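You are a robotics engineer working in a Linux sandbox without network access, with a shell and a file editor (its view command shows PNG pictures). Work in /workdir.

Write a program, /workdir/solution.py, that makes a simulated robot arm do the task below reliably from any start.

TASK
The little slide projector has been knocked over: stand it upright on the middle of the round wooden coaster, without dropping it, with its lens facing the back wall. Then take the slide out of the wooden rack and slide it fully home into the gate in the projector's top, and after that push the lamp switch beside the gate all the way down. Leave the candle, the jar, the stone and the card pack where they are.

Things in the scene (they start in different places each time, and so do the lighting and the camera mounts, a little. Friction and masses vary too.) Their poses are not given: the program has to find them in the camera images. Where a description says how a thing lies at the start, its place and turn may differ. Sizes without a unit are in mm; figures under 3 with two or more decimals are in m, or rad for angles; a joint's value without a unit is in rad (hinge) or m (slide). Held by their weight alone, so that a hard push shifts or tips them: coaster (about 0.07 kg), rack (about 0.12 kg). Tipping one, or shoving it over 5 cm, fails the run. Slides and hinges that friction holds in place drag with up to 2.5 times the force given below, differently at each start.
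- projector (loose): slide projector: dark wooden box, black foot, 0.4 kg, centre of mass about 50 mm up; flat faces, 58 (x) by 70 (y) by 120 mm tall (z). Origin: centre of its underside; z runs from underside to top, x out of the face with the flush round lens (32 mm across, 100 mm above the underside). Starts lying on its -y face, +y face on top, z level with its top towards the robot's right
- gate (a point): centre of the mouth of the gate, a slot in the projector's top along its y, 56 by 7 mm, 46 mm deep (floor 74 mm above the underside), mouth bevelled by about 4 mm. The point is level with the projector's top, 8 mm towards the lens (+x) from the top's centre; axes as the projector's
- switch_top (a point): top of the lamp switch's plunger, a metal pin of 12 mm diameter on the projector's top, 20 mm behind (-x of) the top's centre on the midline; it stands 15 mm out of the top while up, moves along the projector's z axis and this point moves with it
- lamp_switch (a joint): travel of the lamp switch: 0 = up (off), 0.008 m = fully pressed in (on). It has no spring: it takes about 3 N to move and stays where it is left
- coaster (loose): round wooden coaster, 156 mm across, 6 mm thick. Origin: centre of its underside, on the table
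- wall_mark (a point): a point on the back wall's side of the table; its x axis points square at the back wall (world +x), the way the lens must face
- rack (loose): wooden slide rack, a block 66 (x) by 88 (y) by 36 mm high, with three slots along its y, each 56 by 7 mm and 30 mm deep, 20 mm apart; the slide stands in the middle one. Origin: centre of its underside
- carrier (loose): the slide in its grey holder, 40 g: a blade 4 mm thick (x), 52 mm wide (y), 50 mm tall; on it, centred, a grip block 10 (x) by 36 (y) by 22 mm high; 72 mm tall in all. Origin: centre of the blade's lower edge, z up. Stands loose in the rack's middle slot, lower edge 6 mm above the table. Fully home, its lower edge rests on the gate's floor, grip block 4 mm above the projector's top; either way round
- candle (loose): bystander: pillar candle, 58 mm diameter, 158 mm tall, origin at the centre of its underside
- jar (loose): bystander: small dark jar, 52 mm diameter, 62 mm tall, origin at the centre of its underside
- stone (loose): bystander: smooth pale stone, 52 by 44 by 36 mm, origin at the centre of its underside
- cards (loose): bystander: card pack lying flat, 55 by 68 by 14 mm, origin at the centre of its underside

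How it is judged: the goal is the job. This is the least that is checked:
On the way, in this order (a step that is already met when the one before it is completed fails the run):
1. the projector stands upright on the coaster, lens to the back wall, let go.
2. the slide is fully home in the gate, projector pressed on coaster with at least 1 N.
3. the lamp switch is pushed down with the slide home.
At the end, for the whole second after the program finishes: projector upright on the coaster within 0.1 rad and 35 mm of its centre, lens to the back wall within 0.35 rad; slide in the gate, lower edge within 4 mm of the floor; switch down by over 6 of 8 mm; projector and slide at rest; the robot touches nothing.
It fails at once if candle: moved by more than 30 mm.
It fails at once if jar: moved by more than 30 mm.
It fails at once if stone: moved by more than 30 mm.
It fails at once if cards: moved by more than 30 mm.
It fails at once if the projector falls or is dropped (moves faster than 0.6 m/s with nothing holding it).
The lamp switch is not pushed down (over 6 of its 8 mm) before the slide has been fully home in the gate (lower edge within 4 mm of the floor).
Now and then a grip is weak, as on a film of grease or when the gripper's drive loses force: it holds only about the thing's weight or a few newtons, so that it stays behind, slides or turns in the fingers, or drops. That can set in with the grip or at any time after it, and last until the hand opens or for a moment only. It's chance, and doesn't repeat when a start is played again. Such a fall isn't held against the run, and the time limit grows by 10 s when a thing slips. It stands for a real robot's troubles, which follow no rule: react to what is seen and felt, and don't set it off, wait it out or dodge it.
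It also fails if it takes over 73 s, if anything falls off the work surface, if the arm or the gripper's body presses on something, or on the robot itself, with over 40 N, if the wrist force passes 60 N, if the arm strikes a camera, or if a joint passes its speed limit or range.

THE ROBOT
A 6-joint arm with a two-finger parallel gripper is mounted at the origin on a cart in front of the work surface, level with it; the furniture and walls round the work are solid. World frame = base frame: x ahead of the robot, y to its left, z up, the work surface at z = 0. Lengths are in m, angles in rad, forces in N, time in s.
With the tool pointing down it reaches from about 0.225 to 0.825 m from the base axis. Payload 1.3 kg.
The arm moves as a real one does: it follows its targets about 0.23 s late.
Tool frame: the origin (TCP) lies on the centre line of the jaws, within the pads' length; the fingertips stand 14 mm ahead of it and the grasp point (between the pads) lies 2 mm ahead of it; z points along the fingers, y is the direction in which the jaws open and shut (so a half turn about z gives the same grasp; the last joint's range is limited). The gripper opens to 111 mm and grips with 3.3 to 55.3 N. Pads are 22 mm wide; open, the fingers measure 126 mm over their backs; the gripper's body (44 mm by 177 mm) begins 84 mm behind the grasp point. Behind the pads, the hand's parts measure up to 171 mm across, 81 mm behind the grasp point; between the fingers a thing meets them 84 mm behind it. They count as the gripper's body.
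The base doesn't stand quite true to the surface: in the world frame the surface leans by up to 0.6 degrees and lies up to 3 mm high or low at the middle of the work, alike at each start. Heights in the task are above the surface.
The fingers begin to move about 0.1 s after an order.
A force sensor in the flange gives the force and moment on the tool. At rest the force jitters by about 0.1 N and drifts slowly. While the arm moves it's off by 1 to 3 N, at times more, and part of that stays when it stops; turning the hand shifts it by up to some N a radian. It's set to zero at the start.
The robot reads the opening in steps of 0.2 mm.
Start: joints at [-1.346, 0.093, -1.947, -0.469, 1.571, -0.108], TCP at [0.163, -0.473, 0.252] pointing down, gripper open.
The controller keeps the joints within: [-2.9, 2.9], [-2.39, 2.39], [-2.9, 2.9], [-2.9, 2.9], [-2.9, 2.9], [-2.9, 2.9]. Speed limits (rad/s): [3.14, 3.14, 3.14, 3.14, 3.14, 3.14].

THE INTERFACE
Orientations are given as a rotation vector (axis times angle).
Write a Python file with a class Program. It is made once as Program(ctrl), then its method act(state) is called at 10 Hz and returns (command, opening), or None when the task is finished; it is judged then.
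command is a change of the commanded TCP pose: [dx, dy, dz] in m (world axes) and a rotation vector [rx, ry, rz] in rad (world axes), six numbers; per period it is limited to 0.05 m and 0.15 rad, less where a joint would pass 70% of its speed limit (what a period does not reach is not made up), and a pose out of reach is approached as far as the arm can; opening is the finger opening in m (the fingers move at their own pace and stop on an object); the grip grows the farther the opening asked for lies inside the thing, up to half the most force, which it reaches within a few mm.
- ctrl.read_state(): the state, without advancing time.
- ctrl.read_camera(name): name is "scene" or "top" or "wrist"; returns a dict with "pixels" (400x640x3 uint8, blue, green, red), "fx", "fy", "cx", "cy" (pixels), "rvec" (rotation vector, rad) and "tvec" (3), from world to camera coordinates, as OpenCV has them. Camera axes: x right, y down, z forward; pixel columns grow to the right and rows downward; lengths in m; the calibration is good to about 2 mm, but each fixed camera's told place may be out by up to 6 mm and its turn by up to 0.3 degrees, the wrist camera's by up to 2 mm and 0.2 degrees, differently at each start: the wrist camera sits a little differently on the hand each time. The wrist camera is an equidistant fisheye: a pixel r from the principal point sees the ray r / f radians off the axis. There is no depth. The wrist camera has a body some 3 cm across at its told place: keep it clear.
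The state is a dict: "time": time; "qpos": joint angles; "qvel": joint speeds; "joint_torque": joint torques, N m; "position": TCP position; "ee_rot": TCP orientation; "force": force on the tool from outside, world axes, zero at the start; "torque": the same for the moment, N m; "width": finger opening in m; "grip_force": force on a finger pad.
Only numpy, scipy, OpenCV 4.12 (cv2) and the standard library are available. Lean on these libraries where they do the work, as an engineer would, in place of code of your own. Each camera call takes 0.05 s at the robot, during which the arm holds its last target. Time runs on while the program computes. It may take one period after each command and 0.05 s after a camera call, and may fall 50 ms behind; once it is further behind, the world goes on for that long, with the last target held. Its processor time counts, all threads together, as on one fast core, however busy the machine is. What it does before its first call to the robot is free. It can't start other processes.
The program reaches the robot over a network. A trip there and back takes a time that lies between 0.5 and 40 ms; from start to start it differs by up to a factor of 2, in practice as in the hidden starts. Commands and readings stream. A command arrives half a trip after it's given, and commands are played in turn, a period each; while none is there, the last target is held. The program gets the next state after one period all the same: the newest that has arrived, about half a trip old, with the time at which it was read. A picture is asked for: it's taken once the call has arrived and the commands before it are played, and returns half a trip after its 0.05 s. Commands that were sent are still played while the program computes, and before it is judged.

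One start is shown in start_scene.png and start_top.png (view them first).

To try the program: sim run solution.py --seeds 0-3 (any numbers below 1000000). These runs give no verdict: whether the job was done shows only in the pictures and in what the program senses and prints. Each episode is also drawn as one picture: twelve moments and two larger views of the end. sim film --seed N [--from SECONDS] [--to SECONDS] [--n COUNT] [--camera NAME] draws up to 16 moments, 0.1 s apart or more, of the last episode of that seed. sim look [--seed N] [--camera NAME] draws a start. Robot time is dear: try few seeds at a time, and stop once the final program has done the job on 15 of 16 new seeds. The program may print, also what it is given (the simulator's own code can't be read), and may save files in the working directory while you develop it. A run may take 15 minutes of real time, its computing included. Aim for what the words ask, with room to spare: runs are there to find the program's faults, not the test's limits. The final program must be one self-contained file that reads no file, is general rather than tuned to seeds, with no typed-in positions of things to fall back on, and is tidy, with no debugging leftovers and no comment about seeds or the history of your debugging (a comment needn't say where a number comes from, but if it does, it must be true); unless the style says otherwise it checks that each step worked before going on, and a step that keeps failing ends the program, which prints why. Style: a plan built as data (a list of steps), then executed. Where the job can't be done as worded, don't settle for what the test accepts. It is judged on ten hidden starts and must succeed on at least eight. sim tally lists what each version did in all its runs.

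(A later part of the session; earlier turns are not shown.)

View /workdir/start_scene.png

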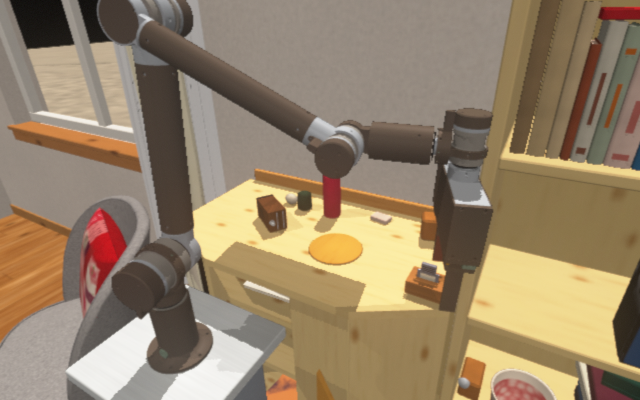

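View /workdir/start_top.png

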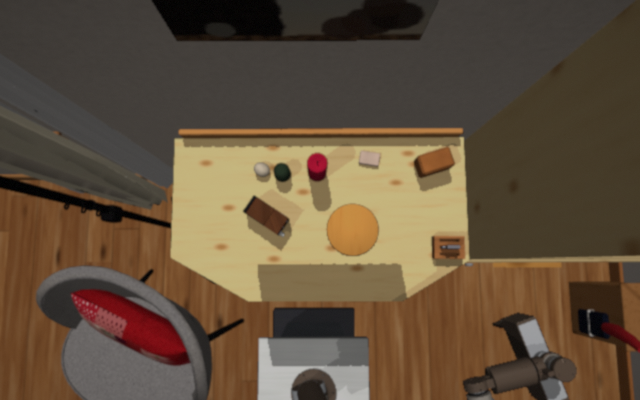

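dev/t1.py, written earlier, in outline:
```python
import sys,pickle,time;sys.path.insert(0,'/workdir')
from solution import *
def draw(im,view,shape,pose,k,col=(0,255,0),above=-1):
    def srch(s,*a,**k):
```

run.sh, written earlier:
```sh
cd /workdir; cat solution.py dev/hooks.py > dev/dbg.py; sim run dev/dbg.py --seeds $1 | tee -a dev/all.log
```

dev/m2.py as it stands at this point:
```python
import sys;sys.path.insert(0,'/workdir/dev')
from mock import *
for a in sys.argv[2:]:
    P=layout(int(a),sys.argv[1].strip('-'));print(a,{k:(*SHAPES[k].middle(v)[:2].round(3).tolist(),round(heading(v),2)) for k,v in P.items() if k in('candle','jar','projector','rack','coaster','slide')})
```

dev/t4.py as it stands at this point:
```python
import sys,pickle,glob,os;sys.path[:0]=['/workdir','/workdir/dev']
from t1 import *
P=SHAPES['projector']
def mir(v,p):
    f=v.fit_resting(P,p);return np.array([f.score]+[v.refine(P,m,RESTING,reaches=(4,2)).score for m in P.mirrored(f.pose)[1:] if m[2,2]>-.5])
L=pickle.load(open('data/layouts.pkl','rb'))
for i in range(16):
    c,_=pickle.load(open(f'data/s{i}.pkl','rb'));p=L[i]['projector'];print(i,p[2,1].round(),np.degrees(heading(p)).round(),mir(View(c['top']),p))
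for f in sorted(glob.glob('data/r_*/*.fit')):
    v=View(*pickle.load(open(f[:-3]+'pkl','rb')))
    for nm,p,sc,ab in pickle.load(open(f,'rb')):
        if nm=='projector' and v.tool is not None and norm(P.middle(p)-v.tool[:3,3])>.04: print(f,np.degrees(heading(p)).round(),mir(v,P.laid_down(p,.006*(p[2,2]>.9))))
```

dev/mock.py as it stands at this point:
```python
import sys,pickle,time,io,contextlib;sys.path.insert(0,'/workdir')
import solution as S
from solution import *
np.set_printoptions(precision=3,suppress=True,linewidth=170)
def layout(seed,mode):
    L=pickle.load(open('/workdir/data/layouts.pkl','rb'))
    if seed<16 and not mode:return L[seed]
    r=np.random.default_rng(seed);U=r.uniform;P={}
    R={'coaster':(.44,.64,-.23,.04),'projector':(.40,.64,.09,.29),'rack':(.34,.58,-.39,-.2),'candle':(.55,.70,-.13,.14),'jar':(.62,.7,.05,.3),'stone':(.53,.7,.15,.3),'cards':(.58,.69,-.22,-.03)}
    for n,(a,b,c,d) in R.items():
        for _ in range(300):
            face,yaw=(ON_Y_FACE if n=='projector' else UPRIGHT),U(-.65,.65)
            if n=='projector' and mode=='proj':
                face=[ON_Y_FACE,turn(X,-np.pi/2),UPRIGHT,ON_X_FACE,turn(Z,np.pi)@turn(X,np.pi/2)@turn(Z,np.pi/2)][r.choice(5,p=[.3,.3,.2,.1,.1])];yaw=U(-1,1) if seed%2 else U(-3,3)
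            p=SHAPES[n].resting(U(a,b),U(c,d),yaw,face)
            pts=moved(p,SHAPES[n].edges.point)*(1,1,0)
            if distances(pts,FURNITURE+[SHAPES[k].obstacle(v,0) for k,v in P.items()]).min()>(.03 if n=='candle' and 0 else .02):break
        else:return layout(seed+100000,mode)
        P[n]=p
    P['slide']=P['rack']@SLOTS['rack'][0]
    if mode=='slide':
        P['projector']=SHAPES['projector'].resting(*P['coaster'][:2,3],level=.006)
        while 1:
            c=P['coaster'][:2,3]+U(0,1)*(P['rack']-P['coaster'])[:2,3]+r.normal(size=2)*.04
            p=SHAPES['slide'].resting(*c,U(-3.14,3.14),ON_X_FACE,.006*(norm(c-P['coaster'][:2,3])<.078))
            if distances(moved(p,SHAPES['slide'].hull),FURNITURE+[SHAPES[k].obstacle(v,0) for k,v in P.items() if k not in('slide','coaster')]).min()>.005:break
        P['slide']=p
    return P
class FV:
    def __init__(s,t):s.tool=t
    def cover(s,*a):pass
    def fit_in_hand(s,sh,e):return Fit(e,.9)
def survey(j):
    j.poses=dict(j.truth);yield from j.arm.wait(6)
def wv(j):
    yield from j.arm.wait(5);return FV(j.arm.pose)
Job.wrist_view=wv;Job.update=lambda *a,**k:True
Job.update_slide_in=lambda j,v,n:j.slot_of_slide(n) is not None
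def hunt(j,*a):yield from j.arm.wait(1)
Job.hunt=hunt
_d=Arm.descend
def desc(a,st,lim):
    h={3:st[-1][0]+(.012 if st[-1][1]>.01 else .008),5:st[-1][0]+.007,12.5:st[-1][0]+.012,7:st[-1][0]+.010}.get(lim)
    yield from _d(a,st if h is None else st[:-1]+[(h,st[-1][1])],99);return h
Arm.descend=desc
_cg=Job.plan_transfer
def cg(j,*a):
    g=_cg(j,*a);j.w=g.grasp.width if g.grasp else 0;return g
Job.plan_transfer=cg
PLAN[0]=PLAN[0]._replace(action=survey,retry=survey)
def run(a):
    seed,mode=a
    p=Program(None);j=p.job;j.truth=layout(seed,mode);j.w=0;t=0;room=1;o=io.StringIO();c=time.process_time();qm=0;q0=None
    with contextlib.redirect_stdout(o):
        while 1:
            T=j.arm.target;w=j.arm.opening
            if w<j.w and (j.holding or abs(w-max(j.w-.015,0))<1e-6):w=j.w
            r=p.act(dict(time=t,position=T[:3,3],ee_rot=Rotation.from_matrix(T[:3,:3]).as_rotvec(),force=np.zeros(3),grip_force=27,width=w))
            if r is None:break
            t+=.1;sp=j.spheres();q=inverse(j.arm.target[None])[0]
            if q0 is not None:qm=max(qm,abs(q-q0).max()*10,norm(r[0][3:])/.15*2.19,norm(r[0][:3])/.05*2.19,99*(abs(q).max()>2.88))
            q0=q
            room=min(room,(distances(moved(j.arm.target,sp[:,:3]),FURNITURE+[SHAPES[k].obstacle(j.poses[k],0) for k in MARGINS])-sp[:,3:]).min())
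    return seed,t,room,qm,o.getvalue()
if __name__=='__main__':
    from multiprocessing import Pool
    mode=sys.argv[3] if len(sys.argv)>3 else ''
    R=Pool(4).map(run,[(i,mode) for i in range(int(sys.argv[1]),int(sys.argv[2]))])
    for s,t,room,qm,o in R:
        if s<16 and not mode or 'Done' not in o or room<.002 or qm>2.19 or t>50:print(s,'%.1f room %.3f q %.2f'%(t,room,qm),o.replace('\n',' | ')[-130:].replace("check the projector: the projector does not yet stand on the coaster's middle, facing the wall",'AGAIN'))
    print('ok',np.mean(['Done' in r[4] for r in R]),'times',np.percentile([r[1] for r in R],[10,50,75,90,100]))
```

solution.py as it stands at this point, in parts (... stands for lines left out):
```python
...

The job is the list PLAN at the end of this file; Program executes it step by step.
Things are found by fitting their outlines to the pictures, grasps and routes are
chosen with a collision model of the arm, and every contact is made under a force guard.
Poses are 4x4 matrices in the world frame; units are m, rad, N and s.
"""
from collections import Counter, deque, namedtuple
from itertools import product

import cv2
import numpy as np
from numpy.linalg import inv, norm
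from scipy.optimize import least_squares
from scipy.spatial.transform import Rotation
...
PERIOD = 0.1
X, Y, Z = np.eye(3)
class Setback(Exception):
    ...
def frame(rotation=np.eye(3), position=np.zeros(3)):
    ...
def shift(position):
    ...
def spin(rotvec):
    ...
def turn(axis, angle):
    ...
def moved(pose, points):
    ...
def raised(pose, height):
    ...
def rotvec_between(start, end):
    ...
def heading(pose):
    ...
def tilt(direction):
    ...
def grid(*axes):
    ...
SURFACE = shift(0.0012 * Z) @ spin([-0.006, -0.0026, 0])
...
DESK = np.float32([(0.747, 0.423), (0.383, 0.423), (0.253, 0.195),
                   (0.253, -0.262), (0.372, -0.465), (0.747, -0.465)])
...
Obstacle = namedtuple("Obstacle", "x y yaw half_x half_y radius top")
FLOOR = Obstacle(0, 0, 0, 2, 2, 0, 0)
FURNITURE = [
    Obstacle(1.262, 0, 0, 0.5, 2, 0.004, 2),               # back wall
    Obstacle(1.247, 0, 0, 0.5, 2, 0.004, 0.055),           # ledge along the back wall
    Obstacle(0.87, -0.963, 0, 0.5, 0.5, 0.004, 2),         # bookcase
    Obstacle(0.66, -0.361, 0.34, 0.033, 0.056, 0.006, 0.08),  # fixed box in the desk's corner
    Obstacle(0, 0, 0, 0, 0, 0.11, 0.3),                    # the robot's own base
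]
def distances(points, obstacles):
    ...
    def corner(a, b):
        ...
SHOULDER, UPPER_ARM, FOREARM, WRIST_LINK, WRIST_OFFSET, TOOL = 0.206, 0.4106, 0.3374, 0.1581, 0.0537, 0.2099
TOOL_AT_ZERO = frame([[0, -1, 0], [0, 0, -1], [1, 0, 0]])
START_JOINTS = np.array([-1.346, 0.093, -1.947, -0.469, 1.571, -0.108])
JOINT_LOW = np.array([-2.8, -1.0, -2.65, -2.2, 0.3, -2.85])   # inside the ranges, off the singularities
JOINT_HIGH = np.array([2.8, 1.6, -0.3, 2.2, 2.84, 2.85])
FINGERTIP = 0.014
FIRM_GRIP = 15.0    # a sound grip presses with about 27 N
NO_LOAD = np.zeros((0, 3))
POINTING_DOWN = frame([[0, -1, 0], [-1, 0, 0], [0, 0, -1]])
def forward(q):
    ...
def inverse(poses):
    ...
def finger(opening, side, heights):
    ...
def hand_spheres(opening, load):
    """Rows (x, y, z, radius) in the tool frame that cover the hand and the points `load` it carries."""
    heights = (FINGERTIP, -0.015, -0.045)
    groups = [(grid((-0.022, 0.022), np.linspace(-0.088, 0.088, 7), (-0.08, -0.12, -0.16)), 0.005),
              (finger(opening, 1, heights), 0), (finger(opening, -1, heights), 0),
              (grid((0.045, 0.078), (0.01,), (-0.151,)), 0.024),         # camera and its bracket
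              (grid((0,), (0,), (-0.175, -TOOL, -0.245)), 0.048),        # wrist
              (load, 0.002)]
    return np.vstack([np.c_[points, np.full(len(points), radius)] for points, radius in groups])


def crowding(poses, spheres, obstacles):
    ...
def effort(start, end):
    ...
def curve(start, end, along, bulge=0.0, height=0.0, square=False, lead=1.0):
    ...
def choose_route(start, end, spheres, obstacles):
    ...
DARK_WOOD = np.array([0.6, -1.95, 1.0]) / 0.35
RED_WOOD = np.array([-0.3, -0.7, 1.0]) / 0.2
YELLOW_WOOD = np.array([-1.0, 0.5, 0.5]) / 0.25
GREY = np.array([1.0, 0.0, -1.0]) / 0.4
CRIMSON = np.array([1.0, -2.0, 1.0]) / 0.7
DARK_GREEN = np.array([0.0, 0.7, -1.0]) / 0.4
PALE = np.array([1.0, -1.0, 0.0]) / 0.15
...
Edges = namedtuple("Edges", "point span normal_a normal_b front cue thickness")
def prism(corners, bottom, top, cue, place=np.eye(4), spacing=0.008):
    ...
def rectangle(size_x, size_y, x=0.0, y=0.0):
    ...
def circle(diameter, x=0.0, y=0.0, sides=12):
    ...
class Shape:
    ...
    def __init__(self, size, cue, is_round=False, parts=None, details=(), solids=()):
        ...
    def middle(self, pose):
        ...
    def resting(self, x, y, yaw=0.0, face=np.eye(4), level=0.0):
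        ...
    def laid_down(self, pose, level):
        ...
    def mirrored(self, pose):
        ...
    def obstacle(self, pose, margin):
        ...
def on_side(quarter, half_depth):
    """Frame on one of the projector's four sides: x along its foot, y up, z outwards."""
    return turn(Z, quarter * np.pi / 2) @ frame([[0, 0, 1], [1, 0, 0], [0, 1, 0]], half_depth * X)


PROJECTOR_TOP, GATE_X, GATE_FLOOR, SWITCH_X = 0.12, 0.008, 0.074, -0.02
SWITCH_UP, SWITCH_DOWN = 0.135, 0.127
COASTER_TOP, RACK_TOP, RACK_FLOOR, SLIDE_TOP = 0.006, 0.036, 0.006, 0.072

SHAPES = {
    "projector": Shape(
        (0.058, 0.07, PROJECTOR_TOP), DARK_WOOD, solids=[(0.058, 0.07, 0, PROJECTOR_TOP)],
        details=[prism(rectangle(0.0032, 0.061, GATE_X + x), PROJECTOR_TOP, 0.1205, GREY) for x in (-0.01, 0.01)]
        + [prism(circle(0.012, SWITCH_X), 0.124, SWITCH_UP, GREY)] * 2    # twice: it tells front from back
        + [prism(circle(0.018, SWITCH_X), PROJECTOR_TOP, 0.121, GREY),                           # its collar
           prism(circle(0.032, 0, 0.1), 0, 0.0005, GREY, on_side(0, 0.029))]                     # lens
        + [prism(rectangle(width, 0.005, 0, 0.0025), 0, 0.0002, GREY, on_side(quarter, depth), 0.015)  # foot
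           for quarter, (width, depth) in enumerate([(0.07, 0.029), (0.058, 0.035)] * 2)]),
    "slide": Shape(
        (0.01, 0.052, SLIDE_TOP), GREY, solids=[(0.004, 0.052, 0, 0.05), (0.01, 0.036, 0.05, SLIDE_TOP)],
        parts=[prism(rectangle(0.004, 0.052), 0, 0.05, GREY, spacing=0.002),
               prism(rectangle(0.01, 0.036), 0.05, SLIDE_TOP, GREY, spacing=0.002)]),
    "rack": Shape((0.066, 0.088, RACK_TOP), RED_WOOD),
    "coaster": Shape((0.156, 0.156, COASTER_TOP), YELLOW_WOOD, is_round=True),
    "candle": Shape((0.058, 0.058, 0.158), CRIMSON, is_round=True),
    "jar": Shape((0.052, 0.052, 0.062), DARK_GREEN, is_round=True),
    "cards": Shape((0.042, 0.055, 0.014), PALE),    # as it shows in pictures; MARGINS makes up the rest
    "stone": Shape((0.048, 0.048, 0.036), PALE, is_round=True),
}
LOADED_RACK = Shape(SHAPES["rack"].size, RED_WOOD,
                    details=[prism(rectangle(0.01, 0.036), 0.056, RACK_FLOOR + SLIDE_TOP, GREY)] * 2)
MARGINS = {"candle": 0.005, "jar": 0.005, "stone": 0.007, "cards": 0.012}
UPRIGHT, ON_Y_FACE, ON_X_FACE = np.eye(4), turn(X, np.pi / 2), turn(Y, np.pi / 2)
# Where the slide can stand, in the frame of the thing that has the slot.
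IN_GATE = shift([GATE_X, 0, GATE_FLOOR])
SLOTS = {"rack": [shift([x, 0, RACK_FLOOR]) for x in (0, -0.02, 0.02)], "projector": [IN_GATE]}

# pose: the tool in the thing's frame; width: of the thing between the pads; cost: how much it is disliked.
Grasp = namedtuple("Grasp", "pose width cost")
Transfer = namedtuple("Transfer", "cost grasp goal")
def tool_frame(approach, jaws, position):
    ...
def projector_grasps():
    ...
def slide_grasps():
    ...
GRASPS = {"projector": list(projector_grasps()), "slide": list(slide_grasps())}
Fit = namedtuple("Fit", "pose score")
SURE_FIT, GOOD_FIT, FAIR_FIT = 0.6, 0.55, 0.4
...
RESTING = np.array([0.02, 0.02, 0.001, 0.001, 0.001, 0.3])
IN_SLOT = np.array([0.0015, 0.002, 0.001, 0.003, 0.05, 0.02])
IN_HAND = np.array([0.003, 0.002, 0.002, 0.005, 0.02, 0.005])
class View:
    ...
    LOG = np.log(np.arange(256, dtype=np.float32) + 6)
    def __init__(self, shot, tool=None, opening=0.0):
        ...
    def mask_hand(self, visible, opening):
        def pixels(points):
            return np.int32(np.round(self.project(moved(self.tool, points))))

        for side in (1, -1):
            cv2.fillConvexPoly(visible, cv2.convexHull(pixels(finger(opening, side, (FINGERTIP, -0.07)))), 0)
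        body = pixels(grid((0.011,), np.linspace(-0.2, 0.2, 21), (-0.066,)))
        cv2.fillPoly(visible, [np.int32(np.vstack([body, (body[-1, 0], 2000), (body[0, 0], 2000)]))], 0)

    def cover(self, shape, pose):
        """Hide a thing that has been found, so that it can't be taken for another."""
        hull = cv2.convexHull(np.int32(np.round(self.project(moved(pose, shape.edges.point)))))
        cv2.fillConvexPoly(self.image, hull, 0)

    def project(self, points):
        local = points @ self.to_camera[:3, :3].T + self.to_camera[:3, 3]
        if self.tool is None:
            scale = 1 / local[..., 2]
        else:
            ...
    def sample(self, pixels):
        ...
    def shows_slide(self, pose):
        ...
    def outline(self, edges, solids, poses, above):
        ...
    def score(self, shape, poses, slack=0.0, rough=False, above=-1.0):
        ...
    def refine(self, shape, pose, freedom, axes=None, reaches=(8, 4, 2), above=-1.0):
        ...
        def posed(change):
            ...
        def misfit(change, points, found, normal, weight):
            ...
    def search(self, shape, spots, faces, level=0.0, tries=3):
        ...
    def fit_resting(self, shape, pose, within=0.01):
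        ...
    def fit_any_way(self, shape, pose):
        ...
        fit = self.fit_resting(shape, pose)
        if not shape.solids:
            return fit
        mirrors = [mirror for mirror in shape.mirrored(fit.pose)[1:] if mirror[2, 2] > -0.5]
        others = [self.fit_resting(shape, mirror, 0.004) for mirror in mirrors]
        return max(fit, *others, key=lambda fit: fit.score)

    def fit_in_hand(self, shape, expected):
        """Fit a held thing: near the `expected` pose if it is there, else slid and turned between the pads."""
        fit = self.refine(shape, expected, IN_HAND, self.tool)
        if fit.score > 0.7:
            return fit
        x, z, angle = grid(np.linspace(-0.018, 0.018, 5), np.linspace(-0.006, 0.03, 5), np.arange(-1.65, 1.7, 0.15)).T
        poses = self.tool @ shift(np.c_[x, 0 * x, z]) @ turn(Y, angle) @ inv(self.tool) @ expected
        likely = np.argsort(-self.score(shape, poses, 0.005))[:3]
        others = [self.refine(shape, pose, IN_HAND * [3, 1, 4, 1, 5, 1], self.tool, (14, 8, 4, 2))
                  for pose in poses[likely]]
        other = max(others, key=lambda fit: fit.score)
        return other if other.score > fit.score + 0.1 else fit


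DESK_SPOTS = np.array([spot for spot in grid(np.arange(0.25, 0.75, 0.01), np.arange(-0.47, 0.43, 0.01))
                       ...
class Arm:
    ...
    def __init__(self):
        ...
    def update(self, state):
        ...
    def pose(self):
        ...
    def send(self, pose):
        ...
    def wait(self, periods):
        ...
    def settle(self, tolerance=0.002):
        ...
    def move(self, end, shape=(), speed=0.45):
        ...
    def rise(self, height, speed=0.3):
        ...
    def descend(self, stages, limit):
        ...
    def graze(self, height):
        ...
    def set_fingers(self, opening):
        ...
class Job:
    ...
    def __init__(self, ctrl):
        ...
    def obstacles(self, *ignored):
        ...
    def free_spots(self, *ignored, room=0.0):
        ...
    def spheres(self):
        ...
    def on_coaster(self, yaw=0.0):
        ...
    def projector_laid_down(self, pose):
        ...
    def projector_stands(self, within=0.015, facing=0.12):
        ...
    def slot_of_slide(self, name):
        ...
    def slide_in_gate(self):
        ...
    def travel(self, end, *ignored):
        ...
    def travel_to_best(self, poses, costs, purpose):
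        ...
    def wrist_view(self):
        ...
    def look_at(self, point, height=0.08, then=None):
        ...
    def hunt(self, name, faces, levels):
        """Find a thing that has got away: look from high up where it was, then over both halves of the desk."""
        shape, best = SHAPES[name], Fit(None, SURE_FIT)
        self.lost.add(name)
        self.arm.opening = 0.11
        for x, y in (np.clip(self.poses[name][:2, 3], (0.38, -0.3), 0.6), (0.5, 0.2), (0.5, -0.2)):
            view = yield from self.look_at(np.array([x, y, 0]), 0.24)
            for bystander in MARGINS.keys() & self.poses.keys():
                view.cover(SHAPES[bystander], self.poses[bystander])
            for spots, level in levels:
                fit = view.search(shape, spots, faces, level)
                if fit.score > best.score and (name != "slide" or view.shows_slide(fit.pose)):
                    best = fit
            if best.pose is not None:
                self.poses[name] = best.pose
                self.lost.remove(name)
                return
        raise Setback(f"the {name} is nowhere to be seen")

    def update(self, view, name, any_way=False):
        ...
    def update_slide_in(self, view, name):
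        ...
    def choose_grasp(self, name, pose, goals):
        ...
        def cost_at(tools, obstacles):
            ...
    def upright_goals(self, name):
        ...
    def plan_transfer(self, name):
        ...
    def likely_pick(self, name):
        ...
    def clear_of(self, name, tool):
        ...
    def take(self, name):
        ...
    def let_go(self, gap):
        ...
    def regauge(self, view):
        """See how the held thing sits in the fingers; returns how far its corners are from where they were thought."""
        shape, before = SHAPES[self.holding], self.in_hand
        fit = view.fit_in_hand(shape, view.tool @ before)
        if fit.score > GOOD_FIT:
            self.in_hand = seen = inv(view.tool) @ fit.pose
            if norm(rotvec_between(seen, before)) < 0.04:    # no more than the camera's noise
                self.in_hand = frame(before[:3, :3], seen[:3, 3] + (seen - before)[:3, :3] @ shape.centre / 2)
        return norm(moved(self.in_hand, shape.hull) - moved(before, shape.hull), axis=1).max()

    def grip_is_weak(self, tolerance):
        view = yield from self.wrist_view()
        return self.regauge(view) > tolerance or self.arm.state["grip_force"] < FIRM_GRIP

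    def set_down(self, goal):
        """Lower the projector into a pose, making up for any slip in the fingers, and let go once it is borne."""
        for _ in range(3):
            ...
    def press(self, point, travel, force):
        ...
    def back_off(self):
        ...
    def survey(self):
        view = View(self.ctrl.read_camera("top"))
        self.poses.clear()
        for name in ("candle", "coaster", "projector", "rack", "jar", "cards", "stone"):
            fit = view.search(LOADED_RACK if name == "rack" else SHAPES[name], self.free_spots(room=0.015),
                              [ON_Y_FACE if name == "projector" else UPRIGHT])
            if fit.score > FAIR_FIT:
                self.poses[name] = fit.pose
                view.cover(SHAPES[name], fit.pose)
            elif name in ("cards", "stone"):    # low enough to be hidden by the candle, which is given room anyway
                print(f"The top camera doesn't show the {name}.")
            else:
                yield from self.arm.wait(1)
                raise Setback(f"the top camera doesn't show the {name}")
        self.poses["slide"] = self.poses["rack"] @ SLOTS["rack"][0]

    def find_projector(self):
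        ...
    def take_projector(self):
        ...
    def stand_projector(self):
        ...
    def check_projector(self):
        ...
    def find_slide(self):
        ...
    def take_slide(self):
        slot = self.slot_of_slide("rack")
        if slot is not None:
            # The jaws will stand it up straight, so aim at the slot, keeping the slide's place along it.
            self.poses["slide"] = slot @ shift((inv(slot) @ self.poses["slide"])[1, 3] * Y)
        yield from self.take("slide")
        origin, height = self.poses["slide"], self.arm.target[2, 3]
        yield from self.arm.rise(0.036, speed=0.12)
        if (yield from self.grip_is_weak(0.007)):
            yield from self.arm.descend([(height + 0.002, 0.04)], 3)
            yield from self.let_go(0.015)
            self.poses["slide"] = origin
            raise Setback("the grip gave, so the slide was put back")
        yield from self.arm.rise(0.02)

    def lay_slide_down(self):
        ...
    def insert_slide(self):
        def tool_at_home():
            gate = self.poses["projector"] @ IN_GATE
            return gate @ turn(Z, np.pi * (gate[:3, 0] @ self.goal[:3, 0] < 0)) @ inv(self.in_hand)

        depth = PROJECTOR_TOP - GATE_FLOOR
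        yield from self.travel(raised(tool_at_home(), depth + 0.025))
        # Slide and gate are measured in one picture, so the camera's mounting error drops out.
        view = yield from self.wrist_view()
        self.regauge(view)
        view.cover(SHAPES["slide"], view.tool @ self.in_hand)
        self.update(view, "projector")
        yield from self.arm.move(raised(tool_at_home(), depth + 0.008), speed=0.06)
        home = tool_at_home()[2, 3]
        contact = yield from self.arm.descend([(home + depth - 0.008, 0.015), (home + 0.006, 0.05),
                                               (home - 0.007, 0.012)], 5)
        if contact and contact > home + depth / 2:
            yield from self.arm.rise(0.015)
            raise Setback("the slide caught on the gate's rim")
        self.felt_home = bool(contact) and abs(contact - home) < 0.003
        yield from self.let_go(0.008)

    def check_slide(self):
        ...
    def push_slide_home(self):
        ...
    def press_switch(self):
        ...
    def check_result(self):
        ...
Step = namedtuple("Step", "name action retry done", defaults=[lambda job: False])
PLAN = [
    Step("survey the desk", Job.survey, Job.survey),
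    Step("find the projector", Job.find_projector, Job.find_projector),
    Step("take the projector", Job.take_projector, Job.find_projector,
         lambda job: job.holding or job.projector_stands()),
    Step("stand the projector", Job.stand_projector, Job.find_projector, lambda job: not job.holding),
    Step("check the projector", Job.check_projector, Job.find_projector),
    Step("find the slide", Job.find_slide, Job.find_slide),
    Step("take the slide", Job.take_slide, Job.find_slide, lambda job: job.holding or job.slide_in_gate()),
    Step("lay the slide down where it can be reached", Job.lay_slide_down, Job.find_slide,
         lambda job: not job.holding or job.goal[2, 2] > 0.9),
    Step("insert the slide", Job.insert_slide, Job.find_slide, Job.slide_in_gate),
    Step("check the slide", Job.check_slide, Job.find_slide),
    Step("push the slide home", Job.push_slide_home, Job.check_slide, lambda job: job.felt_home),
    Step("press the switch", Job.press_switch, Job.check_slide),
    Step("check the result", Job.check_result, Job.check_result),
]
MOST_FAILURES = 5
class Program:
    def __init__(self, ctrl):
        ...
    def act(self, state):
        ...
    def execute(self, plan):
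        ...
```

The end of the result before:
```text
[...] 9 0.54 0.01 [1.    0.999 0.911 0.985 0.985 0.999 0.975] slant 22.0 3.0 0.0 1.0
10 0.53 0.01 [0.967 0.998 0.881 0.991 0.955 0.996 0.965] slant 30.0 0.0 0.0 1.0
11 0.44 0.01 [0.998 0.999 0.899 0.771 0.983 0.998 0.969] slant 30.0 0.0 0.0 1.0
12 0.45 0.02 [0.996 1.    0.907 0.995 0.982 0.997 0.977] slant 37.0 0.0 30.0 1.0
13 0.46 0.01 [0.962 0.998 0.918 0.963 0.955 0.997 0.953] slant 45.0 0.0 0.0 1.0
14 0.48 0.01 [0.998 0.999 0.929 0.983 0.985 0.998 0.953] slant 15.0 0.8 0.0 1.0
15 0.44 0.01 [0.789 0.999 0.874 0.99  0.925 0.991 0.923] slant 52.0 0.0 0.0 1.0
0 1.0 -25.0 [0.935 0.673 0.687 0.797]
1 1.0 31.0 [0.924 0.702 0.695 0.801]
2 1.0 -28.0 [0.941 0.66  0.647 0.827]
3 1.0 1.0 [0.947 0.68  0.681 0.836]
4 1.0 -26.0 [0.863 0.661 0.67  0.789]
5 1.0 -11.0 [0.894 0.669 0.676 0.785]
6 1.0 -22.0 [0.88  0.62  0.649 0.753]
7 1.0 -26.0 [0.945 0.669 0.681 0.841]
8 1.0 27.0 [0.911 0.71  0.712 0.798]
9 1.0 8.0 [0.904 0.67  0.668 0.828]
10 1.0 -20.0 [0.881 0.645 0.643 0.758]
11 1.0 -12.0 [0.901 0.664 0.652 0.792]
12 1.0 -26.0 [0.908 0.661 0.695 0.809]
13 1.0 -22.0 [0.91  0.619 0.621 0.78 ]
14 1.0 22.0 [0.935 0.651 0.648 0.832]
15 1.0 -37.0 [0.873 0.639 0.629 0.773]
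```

```bash
cd /workdir && export OMP_NUM_THREADS=1 && python3 - <<'E'
import re
s=open('solution.py').read()
def rep(a,b):
    global s
    assert s.count(a)==1,a
    s=s.replace(a,b)
rep('''    def fit_in_hand(self, shape, expected):
        """Fit a held thing: near the `expected` pose if it is there, else slid and turned between the pads."""
        fit = self.refine(shape, expected, IN_HAND, self.tool)
        if fit.score > 0.7:
            return fit
        x, z, angle = grid(np.linspace(-0.018, 0.018, 5), np.linspace(-0.006, 0.03, 5), np.arange(-1.65, 1.7, 0.15)).T
''','''    def fit_in_hand(self, shape, expected, swing):
        """Fit a held thing: near the `expected` pose if it is there, else slid and turned by up to `swing`."""
        fit = self.refine(shape, expected, IN_HAND, self.tool)
        if fit.score > 0.78:
            return fit
        x, z, angle = grid(np.linspace(-0.018, 0.018, 5), np.linspace(-0.006, 0.03, 5),
                           np.arange(-swing, swing + 0.01, 0.15)).T
''')
rep('''        fit = view.fit_in_hand(shape, view.tool @ before)
''','''        edge_on = self.arm.held_width < 0.02    # a slide held like that hangs from the pads and can't swing far
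        fit = view.fit_in_hand(shape, view.tool @ before, 0.15 if edge_on else 1.65)
''')
rep('''    def cover(self, shape, pose):
        """Hide a thing that has been found, so that it can't be taken for another."""
        hull = cv2.convexHull(np.int32(np.round(self.project(moved(pose, shape.edges.point)))))
        cv2.fillConvexPoly(self.image, hull, 0)
''','''    def without(self, edges, pose):
        """This picture with a thing hidden, so that it can't be taken for another."""
        view = copy(self)
        hull = cv2.convexHull(np.int32(np.round(self.project(moved(pose, edges.point)))))
        view.image = cv2.fillConvexPoly(self.image.copy(), hull, 0)
        return view
''')
rep("from itertools import product","from copy import copy\nfrom itertools import product")
rep("                view.cover(SHAPES[bystander], self.poses[bystander])","                view = view.without(SHAPES[bystander].edges, self.poses[bystander])")
rep("                view.cover(SHAPES[name], fit.pose)","                view = view.without(SHAPES[name].edges, fit.pose)")
rep('''        self.regauge(view)
        view.cover(SHAPES["slide"], view.tool @ self.in_hand)
        self.update(view, "projector")
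        yield from self.arm.move(raised(tool_at_home(), depth + 0.008), speed=0.06)
''','''        self.update(view.without(SHAPES["slide"].edges, view.tool @ self.in_hand), "projector")
        for rail in RAILS:    # they are as grey and as thin as the blade
            view = view.without(rail, self.poses["projector"])
        if self.regauge(view) > 0.008:
            yield from self.travel(raised(tool_at_home(), depth + 0.025))
        yield from self.arm.move(raised(tool_at_home(), depth + 0.008), speed=0.06)
''')
rep('''        details=[prism(rectangle(0.0032, 0.061, GATE_X + x), PROJECTOR_TOP, 0.1205, GREY) for x in (-0.01, 0.01)]
        + [prism(circle(0.012, SWITCH_X), 0.124, SWITCH_UP, GREY)] * 2    # twice: it tells front from back
''','''        details=RAILS
        + [prism(circle(0.012, SWITCH_X), 0.124, SWITCH_UP, GREY)] * 2    # twice: it tells front from back
''')
rep('''SLIDE_TOP = 0.006, 0.036, 0.006, 0.072
''','''SLIDE_TOP = 0.006, 0.036, 0.006, 0.072
RAILS = [prism(rectangle(0.0032, 0.061, GATE_X + x), PROJECTOR_TOP, 0.1205, GREY) for x in (-0.01, 0.01)]
''')
open('solution.py','w').write(s)
E
cat > dev/t7.py <<'E'
import sys,pickle,glob;sys.path[:0]=['/workdir','/workdir/dev']
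from t1 import *
np.set_printoptions(precision=1,suppress=True,linewidth=200)
SL,P=SHAPES['slide'],SHAPES['projector']
print(pickle.load(open('data/r_23915/01.fit','rb'))[0][1][2])
prev=None
for f in sorted(glob.glob('data/r_*/*.fit')):
    a=pickle.load(open(f[:-3]+'pkl','rb'))
    if a[1] is None or a[2]>.04: continue
    F=pickle.load(open(f,'rb'));v=View(*a)
    if F[0][0]!='slide':continue
    if len(F)==1:prev=inv(v.tool)@F[0][1];continue
    if prev is None:continue
    e=v.tool@prev;pp=v.without(SL.edges,e).fit_resting(P,F[1][1]);w=v
    for r in RAILS:w=w.without(r,pp.pose)
    o=[]
    for vv,ee in((v,e),(w,e),(w,v.tool@shift(-.012*Z)@prev)):
        g=vv.fit_in_hand(SL,ee,.15);d=inv(e)@g.pose;o.append('%.2f %s %s'%(g.score,d[:3,3]*1000,np.degrees(rotvec_between(np.eye(4),d))))
    print(f[7:-4],'P%.2f'%pp.score,' | '.join(o))
E
python3 dev/t7.py
```

```text
[-0. -1.  0.  0.]
03688/07 P0.78 0.94 [-0.2  0.1 -1.6] [ 0.6 -0.  -0. ] | 0.94 [-0.2  0.1 -1.5] [ 0.7  0.  -0. ] | 0.84 [-0.7 -2.5 11. ] [ 0.3 -0.  -0.1]
145d6/07 P0.80 0.96 [ 0.4 -0.3 -1.1] [-0.4  0.1  0.1] | 0.98 [ 0.4 -0.2 -1. ] [-0.3  0.1  0.1] | 0.86 [ 0.9  2.6 11.2] [-0.3  0.1 -0. ]
1a709/07 P0.73 0.89 [-0.2 -0.  -1.1] [0.6 0.1 0. ] | 0.93 [-0.2  0.  -1.2] [0.5 0.1 0. ] | 0.82 [-0.7 -2.9 11.2] [-0.1 -0.1  0. ]
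503ce/07 P0.78 0.74 [-0.4 -0.3 -1.4] [-0.4  0.  -0.1] | 0.81 [-0.4 -0.2 -1.2] [-0.4  0.  -0. ] | 0.84 [-0.7 -1.7 -9.2] [ 3.1 -0.1 -0. ]
5ff35/07 P0.74 0.53 [-0.4 -0.2 -0.4] [ 0.   0.1 -0. ] | 0.80 [-0.6 -0.9 -5.7] [ 1.2  0.1 -0. ] | 0.79 [-0.7 -1.3 -7.9] [1.9 0.  0. ]
5ff35/08 P0.73 0.35 [ 0.2  0.5 -0.2] [0. 0. 0.] | 0.35 [ 0.2  0.5 -0.2] [0. 0. 0.] | 0.41 [ 1.  -0.1 12. ] [0. 0. 0.]
5ff35/09 P0.75 0.37 [ -0.4 -24.  -17.1] [-9.5 -0.  -0. ] | 0.37 [ -0.4 -24.  -17.1] [-9.5 -0.  -0. ] | 0.43 [ -0.4 -21.9 -14.3] [-9.4 -0.  -0. ]
5ff35/10 P0.77 0.35 [ -0.1 -19.4  -1.3] [-8.5 -0.  -0. ] | 0.35 [ -0.1 -19.4  -1.3] [-8.5 -0.  -0. ] | 0.34 [ -0.2 -22.6  -4.6] [-9.1 -0.  -0. ]
a0c68/14 P0.78 0.84 [-0.8 -2.3 -8.3] [ 1.8 -0.  -0. ] | 0.82 [-0.5 -0.1 -1.3] [-0.4 -0.  -0.1] | 0.83 [-0.7 -1.3 -6.8] [ 1.9 -0.  -0.1]
aa628/08 P0.82 0.92 [ 0.4 -0.  -1.2] [-0.4  0.   0. ] | 0.91 [ 0.4  0.1 -1. ] [-0.5  0.   0. ] | 0.96 [ 0.  -1.2 -7.1] [2.  0.  0.1]
b6eec/16 P0.77 0.97 [ 0.8 -0.  -0.1] [-0.  -0.3 -0. ] | 0.97 [ 0.8 -0.  -0.1] [-0.  -0.3 -0. ] | 1.00 [ 3.  -0.1 11.1] [-0.   0.8 -0. ]
d8afa/07 P0.80 0.95 [ 0.3 -0.4 -1.2] [-0.5  0.   0. ] | 0.87 [ 0.3 -0.2 -1.1] [-0.6  0.   0. ] | 0.90 [ 0.2 -1.3 -3.6] [-0.4  0.   0. ]
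```

```bash
cd /workdir && export OMP_NUM_THREADS=1 && python3 - <<'E'
s=open('solution.py').read()
def rep(a,b):
    global s
    assert s.count(a)==1,a
    s=s.replace(a,b)
rep("self.grip_is_weak(0.007)","self.grip_is_weak(0.016 if slot is None else 0.007)")
rep('''(grid((-0.022, 0.022), np.linspace(-0.088, 0.088, 7), (-0.08, -0.12, -0.16)), 0.005),''',
'''(grid((-0.021, 0.021), np.linspace(-0.087, 0.087, 7), np.linspace(-0.082, -0.168, 4)), 0.007),''')
rep('''(-0.175, -TOOL, -0.245)), 0.048),        # wrist''','''(-0.175, -TOOL, -0.245)), 0.042),        # wrist''')
rep('''MARGINS = {"candle": 0.005, "jar": 0.005, "stone": 0.007, "cards": 0.012}''','''BYSTANDERS = {"candle", "jar", "stone", "cards"}
MARGINS = {"candle": 0.005, "jar": 0.005, "stone": 0.007, "cards": 0.012, "projector": 0.004}''')
rep("MARGINS.keys() & self.poses.keys()","BYSTANDERS & self.poses.keys()")
open('solution.py','w').write(s)
E
sed -i 's/def cover(s,\*a):pass/def without(s,*a):return s/; s/def fit_in_hand(s,sh,e)/def fit_in_hand(s,sh,e,sw)/; s/for k in MARGINS/for k in BYSTANDERS/' dev/mock.py
(time python3 dev/mock.py 0 140) 2>&1 | tail -30; python3 dev/mock.py 0 60 proj | tail -6; python3 dev/mock.py 0 60 slide | tail -4
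```

```text
0 30.3 room 0.020 q 1.94 or stands 0 mm from the coaster's centre, its lens 0.00 rad off; the slide is home and the switch is down. | Done after 30.3 s. | 
1 28.4 room 0.007 q 1.91 or stands 0 mm from the coaster's centre, its lens 0.00 rad off; the slide is home and the switch is down. | Done after 28.4 s. | 
2 40.0 room 0.007 q 1.97 or stands 0 mm from the coaster's centre, its lens 0.00 rad off; the slide is home and the switch is down. | Done after 40.0 s. | 
3 31.5 room 0.018 q 1.94 or stands 0 mm from the coaster's centre, its lens 0.00 rad off; the slide is home and the switch is down. | Done after 31.5 s. | 
4 42.5 room 0.015 q 1.97 or stands 0 mm from the coaster's centre, its lens 0.00 rad off; the slide is home and the switch is down. | Done after 42.5 s. | 
5 28.6 room 0.012 q 1.91 or stands 0 mm from the coaster's centre, its lens 0.00 rad off; the slide is home and the switch is down. | Done after 28.6 s. | 
6 28.9 room 0.024 q 1.95 or stands 0 mm from the coaster's centre, its lens 0.00 rad off; the slide is home and the switch is down. | Done after 28.9 s. | 
7 27.7 room 0.013 q 1.87 or stands 0 mm from the coaster's centre, its lens 0.00 rad off; the slide is home and the switch is down. | Done after 27.7 s. | 
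8 28.3 room 0.074 q 1.88 or stands 0 mm from the coaster's centre, its lens 0.00 rad off; the slide is home and the switch is down. | Done after 28.3 s. | 
9 32.1 room 0.016 q 1.92 or stands 0 mm from the coaster's centre, its lens 0.00 rad off; the slide is home and the switch is down. | Done after 32.1 s. | 
10 28.0 room 0.005 q 1.96 or stands 0 mm from the coaster's centre, its lens 0.00 rad off; the slide is home and the switch is down. | Done after 28.0 s. | 
11 28.8 room 0.009 q 1.89 or stands 0 mm from the coaster's centre, its lens 0.00 rad off; the slide is home and the switch is down. | Done after 28.8 s. | 
12 39.2 room 0.035 q 1.97 or stands 0 mm from the coaster's centre, its lens 0.00 rad off; the slide is home and the switch is down. | Done after 39.2 s. | 
13 31.6 room 0.023 q 1.96 or stands 0 mm from the coaster's centre, its lens 0.00 rad off; the slide is home and the switch is down. | Done after 31.6 s. | 
14 28.6 room 0.022 q 1.97 or stands 0 mm from the coaster's centre, its lens 0.00 rad off; the slide is home and the switch is down. | Done after 28.6 s. | 
15 32.0 room 0.021 q 1.94 or stands 0 mm from the coaster's centre, its lens 0.00 rad off; the slide is home and the switch is down. | Done after 32.0 s. | 
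49 6.3 room 0.040 q 1.96 rojector | 6.3 s, take the projector: there is no room to grasp the projector | Giving up: 'take the projector' failed 5 times. | 
ok 0.9928571428571429 times [27.7  29.1  37.3  39.91 42.5 ]

real	0m16.831s
user	0m59.794s
sys	0m3.115s
47 29.7 room 0.001 q 1.98 or stands 0 mm from the coaster's centre, its lens 0.00 rad off; the slide is home and the switch is down. | Done after 29.7 s. | 
ok 1.0 times [26.98 29.55 32.3  39.92 41.3 ]
50 13.6 room 0.031 q 1.93  to grasp the slide | 13.6 s, take the slide: there is no room to grasp the slide | Giving up: 'take the slide' failed 5 times. | 
51 13.1 room 0.035 q 1.82  to grasp the slide | 13.1 s, take the slide: there is no room to grasp the slide | Giving up: 'take the slide' failed 5 times. | 
59 13.2 room 0.027 q 1.86  to grasp the slide | 13.2 s, take the slide: there is no room to grasp the slide | Giving up: 'take the slide' failed 5 times. | 
ok 0.6 times [13.    23.5   34.825 36.1   38.5  ]
```

```bash
cd /workdir && export OMP_NUM_THREADS=1 && bash dev/run.sh 301-302
```

```text
seed 301: ran (60.72 s, 8.32 s of it while the program computed)
  peaks (forces smoothed over 0.04 s; joint_speed as a share of its limit): {'wrist_N': 6.75, 'joint_speed': 0.42}
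  printed:
      0.0 survey the desk
    ID d2310
      0.0 find the projector
      2.6   v1 fit_an projector 0.77 [564.4 124.2  37. ] yaw 11.3 tilt 89.6
      2.6 take the projector
      6.9   v2 hand projector 0.83 [ 0.7 -1.5  0.1] [ 0.1 -0.1  0. ]
      6.9 stand the projector
      8.2   v3 hand projector 0.82 [ 0.4  0.4 -0. ] [-0.1 -0.   0. ]
      9.6   contact 37.6 stages [43.7 26.7] [-2.8  0.7  9.9]
     10.7 check the projector
     11.5   v4 fit_an projector 0.73 [461.6  70.5  37. ] yaw 0.2 tilt 89.7
    11.5 s, check the projector: the projector does not yet stand on the coaster's middle, facing the wall
     11.5 find the projector
     11.9   v5 fit_an projector 0.73 [461.4  70.6  37. ] yaw 0.3 tilt 89.7
     11.9 take the projector
     16.4   v6 hand projector 0.85 [0.4 1.  0.7] [ 0.4  0.  -0.2]
     16.4 stand the projector
     18.5   v7 hand projector 0.83 [ 0.3  1.5 -0.1] [ 0.1  0.1 -0.1]
     20.2   contact 72.6 stages [79. 62.] [-1.4  1.2  6.4]
     21.5 check the projector
     22.6   v8 fit_an projector 0.87 [ 626.4 -170.     9.8] yaw -0.6 tilt 0.4
     22.6   v8 fit_re coaster 0.91 [ 626.9 -172.8    4.1] yaw -7.0 tilt 0.4
     22.6 find the slide
     24.0   v9 fit_re rack 0.98 [ 407.5 -258.7    3.9] yaw 171.3 tilt 0.4
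     24.0   v9 refine slide 0.92 [ 408.2 -259.4    9.7] yaw 171.3 tilt 1.2
     24.0   v9 refine slide -0.35 [ 427.3 -261.8    9.9] yaw 171.3 tilt 0.4
     24.0   v9 refine slide 0.13 [ 387.7 -255.7    9.8] yaw 171.3 tilt 0.4
     25.1   v10 search slide 0.36 [ 714.9 -171.7    9.1] yaw -61.4 tilt 89.7
     25.1   v10 search slide 0.46 [ 599.3 -180.4   15.2] yaw 81.7 tilt 90.0
     25.1   v10 search slide 0.28 [ 342.3 -245.8   44.6] yaw -60.1 tilt 89.8
     25.1   v10 search slide 0.44 [ 595.6 -178.   134.7] yaw 117.8 tilt 90.3
     27.4   v11 search slide 0.37 [ 659.  -348.7   10. ] yaw 113.6 tilt 89.9
     27.4   v11 search slide 0.43 [ 664.8 -164.1   15.1] yaw 108.1 tilt 90.1
     27.4   v11 search slide 0.31 [ 424.1 -254.    44.8] yaw 107.6 tilt 89.7
     27.4   v11 search slide 0.34 [ 641.4 -160.   134.9] yaw 113.2 tilt 90.3
     29.6   v12 search slide 0.33 [ 402.7 -261.6    8.9] yaw 119.4 tilt 90.2
     29.6   v12 search slide 0.25 [710.6 -84.7  14.7] yaw 101.5 tilt 89.7
     29.6   v12 search slide 0.38 [ 411.6 -257.5   44.9] yaw 119.1 tilt 90.2
     29.6   v12 search slide 0.35 [ 567.9 -189.3  134.8] yaw -76.6 tilt 89.9
    29.6 s, find the slide: the slide is nowhere to be seen
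     29.6 find the slide
     31.3   v13 fit_re rack 0.98 [ 407.5 -258.8    3.9] yaw 171.2 tilt 0.4
     31.3   v13 refine slide 0.93 [ 408.3 -258.9    9.7] yaw 171.2 tilt 1.2
     31.3   v13 refine slide -0.32 [ 427.2 -261.8    9.9] yaw 171.2 tilt 0.4
     31.3   v13 refine slide 0.18 [ 387.7 -255.7    9.8] yaw 171.2 tilt 0.3
     32.4   v14 search slide 0.54 [ 713.3 -262.     9.6] yaw 135.3 tilt 90.2
     32.4   v14 search slide 0.46 [ 599.6 -180.5   15.1] yaw -83.2 tilt 89.9
     32.4   v14 search slide 0.29 [ 342.2 -245.7   44.6] yaw 119.6 tilt 89.8
     32.4   v14 search slide 0.42 [ 594.5 -177.4  134.8] yaw -77.9 tilt 90.3
     34.9   v15 search slide 0.41 [ 319.4 -375.7    9.3] yaw -90.3 tilt 90.1
     34.9   v15 search slide 0.46 [ 619.3 -135.    14.8] yaw -68.0 tilt 89.7
     34.9   v15 search slide 0.33 [ 376.2 -267.8   44.8] yaw -64.5 tilt 89.7
     34.9   v15 search slide 0.37 [ 668.1 -171.7  134.9] yaw -89.9 tilt 90.0
     37.1   v16 search slide 0.34 [ 402.7 -261.5    8.9] yaw -60.7 tilt 90.2
     37.1   v16 search slide 0.39 [ 683.8 -185.7   15.3] yaw 105.5 tilt 90.3
     37.1   v16 search slide 0.38 [ 411.6 -257.6   44.9] yaw -61.1 tilt 90.2
     37.1   v16 search slide 0.35 [ 568.  -189.2  134.8] yaw 103.5 tilt 89.9
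    37.1 s, find the slide: the slide is nowhere to be seen
     37.1 find the slide
     38.8   v17 fit_re rack 0.98 [ 407.5 -258.8    3.9] yaw 171.4 tilt 0.4
     38.8   v17 refine slide 0.93 [ 408.4 -259.     9.8] yaw 171.3 tilt 1.2
     38.8   v17 refine slide -0.32 [ 427.3 -261.8    9.9] yaw 171.4 tilt 0.4
     38.8   v17 refine slide 0.16 [ 387.8 -255.8    9.8] yaw 171.4 tilt 0.4
     39.8   v18 search slide 0.54 [ 713.5 -262.9    9.6] yaw 135.9 tilt 90.2
     39.8   v18 search slide 0.39 [ 625.2 -207.    15.3] yaw 112.4 tilt 90.3
     39.8   v18 search slide 0.28 [ 342.3 -245.5   44.6] yaw 119.2 tilt 89.8
     39.8   v18 search slide 0.48 [ 594.5 -178.   134.8] yaw -77.5 tilt 90.3
     42.2   v19 search slide 0.38 [ 659.2 -316.5    9.9] yaw 113.8 tilt 89.9
     42.2   v19 search slide 0.42 [ 619.2 -135.2   14.8] yaw -67.8 tilt 89.7
     42.2   v19 search slide 0.30 [ 423.9 -254.2   44.8] yaw 107.8 tilt 89.7
     42.2   v19 search slide 0.40 [ 667.5 -173.8  134.9] yaw 88.1 tilt 90.0
     44.5   v20 search slide 0.34 [ 402.8 -261.4    8.9] yaw 119.3 tilt 90.2
     44.5   v20 search slide 0.39 [ 683.7 -185.6   15.3] yaw 105.5 tilt 90.3
     44.5   v20 search slide 0.37 [ 411.6 -257.7   44.9] yaw -61.1 tilt 90.2
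     44.5   v20 search slide 0.36 [ 648.6 -178.7  134.9] yaw 88.4 tilt 90.4
    44.5 s, find the slide: the slide is nowhere to be seen
     44.5 find the slide
     46.2   v21 fit_re rack 0.98 [ 407.4 -258.8    3.9] yaw 171.3 tilt 0.4
     46.2   v21 refine slide 0.94 [ 408.2 -259.     9.7] yaw 171.2 tilt 1.1
     46.2   v21 refine slide -0.31 [ 427.2 -261.8    9.9] yaw 171.3 tilt 0.4
     46.2   v21 refine slide 0.18 [ 387.6 -255.7    9.8] yaw 171.3 tilt 0.4
     47.3   v22 search slide 0.53 [ 713.6 -263.     9.6] yaw -73.8 tilt 90.3
     47.3   v22 search slide 0.49 [ 599.4 -180.4   15.2] yaw 81.6 tilt 90.0
     47.3   v22 search slide 0.28 [ 402.6 -257.7   44.9] yaw -89.2 tilt 89.9
     47.3   v22 search slide 0.41 [ 604.8 -106.   134.4] yaw -61.4 tilt 89.7
     49.7   v23 search slide 0.30 [ 659.2 -337.7   10. ] yaw -66.5 tilt 89.9
     49.7   v23 search slide 0.44 [ 664.6 -164.9   15.1] yaw 106.6 tilt 90.1
     49.7   v23 search slide 0.31 [ 423.9 -254.4   44.8] yaw -72.3 tilt 89.7
     49.7   v23 search slide 0.44 [ 666.9 -177.1  134.9] yaw -94.3 tilt 90.0
     52.0   v24 search slide 0.34 [ 402.8 -261.6    8.9] yaw 119.3 tilt 90.2
     52.0   v24 search slide 0.27 [ 623.1 -206.2   15.1] yaw 142.1 tilt 90.2
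     52.0   v24 search slide 0.38 [ 411.6 -257.6   44.9] yaw 118.9 tilt 90.2
     52.0   v24 search slide 0.36 [ 568.2 -189.   134.8] yaw -76.6 tilt 89.9
    52.0 s, find the slide: the slide is nowhere to be seen
     52.0 find the slide
     53.6   v25 fit_re rack 0.98 [ 407.4 -258.8    3.9] yaw 171.1 tilt 0.4
     53.6   v25 refine slide 0.93 [ 408.3 -259.1    9.7] yaw 171.0 tilt 1.2
     53.6   v25 refine slide -0.30 [ 427.2 -261.8    9.9] yaw 171.1 tilt 0.4
     53.6   v25 refine slide 0.17 [ 387.7 -255.7    9.8] yaw 171.1 tilt 0.4
     54.6   v26 search slide 0.52 [ 713.8 -263.4    9.6] yaw 136.3 tilt 90.2
     54.6   v26 search slide 0.50 [ 599.4 -180.3   15.1] yaw -68.4 tilt 89.9
     54.6   v26 search slide 0.29 [ 413.  -259.5   44.9] yaw 119.1 tilt 90.2
     54.6   v26 search slide 0.40 [ 605.1 -105.6  134.4] yaw -61.5 tilt 89.7
     56.9   v27 search slide 0.43 [ 319.4 -375.6    9.3] yaw 89.6 tilt 90.1
     56.9   v27 search slide 0.47 [ 619.2 -135.1   14.8] yaw -68.1 tilt 89.7
     56.9   v27 search slide 0.32 [ 424.3 -253.6   44.8] yaw 107.4 tilt 89.7
     56.9   v27 search slide 0.39 [ 607.2 -147.   134.7] yaw 101.0 tilt 89.7
     59.0   v28 search slide 0.34 [ 402.7 -261.5    8.9] yaw 119.4 tilt 90.2
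     59.0   v28 search slide 0.30 [ 623.6 -206.3   15.1] yaw 142.6 tilt 90.2
     59.0   v28 search slide 0.37 [ 411.6 -257.6   44.9] yaw -61.2 tilt 90.2
     59.0   v28 search slide 0.34 [ 568.1 -189.7  134.8] yaw 104.0 tilt 89.9
    59.0 s, find the slide: the slide is nowhere to be seen
    Giving up: 'find the slide' failed 5 times.
seed 302: ran (32.09 s, 0.52 s of it while the program computed)
  peaks (forces smoothed over 0.04 s; joint_speed as a share of its limit): {'wrist_N': 15.72, 'joint_speed': 0.43}
  printed:
      0.0 survey the desk
    ID 221d1
      0.0 find the projector
      2.8   v1 fit_an projector 0.80 [543.7 285.7  36. ] yaw 7.1 tilt 89.6
      2.8 take the projector
      7.3   v2 hand projector 0.89 [ 0.3 -0.7  0.5] [-0.4 -0.1 -0.1]
      7.3 stand the projector
      9.6   v3 hand projector 0.83 [ 0.2  1.6 -0.2] [ 0.1 -0.1 -0.2]
     11.2   contact 69.9 stages [78. 61.] [-1.2  1.1  6.4]
     12.5 check the projector
     14.1   v4 fit_an projector 0.90 [ 454.8 -127.6    9.2] yaw -0.9 tilt 0.4
     14.1   v4 fit_re coaster 0.89 [ 454.5 -133.6    3.2] yaw -17.1 tilt 0.4
     14.1 find the slide
     15.6   v5 fit_re rack 0.99 [ 511.3 -339.8    4.6] yaw 162.3 tilt 0.4
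     15.6   v5 refine slide 1.00 [ 512.1 -340.2   10.4] yaw 162.3 tilt 1.2
     15.6 take the slide
     18.7   v6 hand slide 0.91 [-0.1 -0.7 -0.3] [ 0.3  0.2 -0. ]
     19.1 insert the slide
     21.1   v7 fit_re projector 0.74 [ 454.8 -127.7    9.2] yaw -0.6 tilt 0.4
     21.1   v7 hand slide 0.82 [-0.4 -0.2 -1.4] [-0.3  0.2 -0. ]
          err x [-0.   0.1  0.2  0.1 -0.  -0.  -0.   0.3 -0.  -0.  -0.2 -0.   0.   0.   0.1  1.9]
          err y [ 0.2  0.  -0.   0.   0.   0.  -0.  -0.1 -0.  -0.   0.1 -0.  -0.  -0.  -0.  -0.6]
          z     [208. 206. 204. 201. 198. 195. 192. 189. 181. 171. 162. 157. 154. 152. 150. 150.]
          fz    [ 0.   0.1  0.4  0.3  0.2  0.4 -0.2  0.6  0.6  0.2  0.3 -0.   0.5  0.3  2.1  9.3]
     24.9   contact 149.5 stages [189.3 157.3 144.3] [-3.2  0.6  8.9]
     25.6 check the slide
     26.2   v8 fit_re projector 0.88 [ 454.8 -128.2    9.2] yaw -1.0 tilt 0.4
     26.2   v8 fit_re coaster 0.90 [ 454.7 -134.     3.2] yaw -18.3 tilt 0.4
     26.2   v8 refine slide 0.78 [ 463.2 -128.4   82.8] yaw -0.7 tilt 2.8
     26.2 press the switch
     29.6   contact 149.7 stages [162.1 138.1] [-3.5  2.   8.2]
     30.0 check the result
     30.7   v9 fit_re projector 0.86 [ 457.7 -129.     9.2] yaw -0.7 tilt 0.4
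     30.7   v9 fit_re coaster 0.87 [ 456.7 -134.9    3.2] yaw -23.9 tilt 0.4
     30.7   v9 refine slide 0.83 [ 465.  -129.1   83.2] yaw -0.7 tilt 2.9
    The projector stands 6 mm from the coaster's centre, its lens 0.01 rad off; the slide is home and the switch is down.
    Done after 30.7 s.
seed 301 drawn, picture: /workdir/pics/film_54_301.png
seed 302 drawn, picture: /workdir/pics/film_54_302.png
2 run
```

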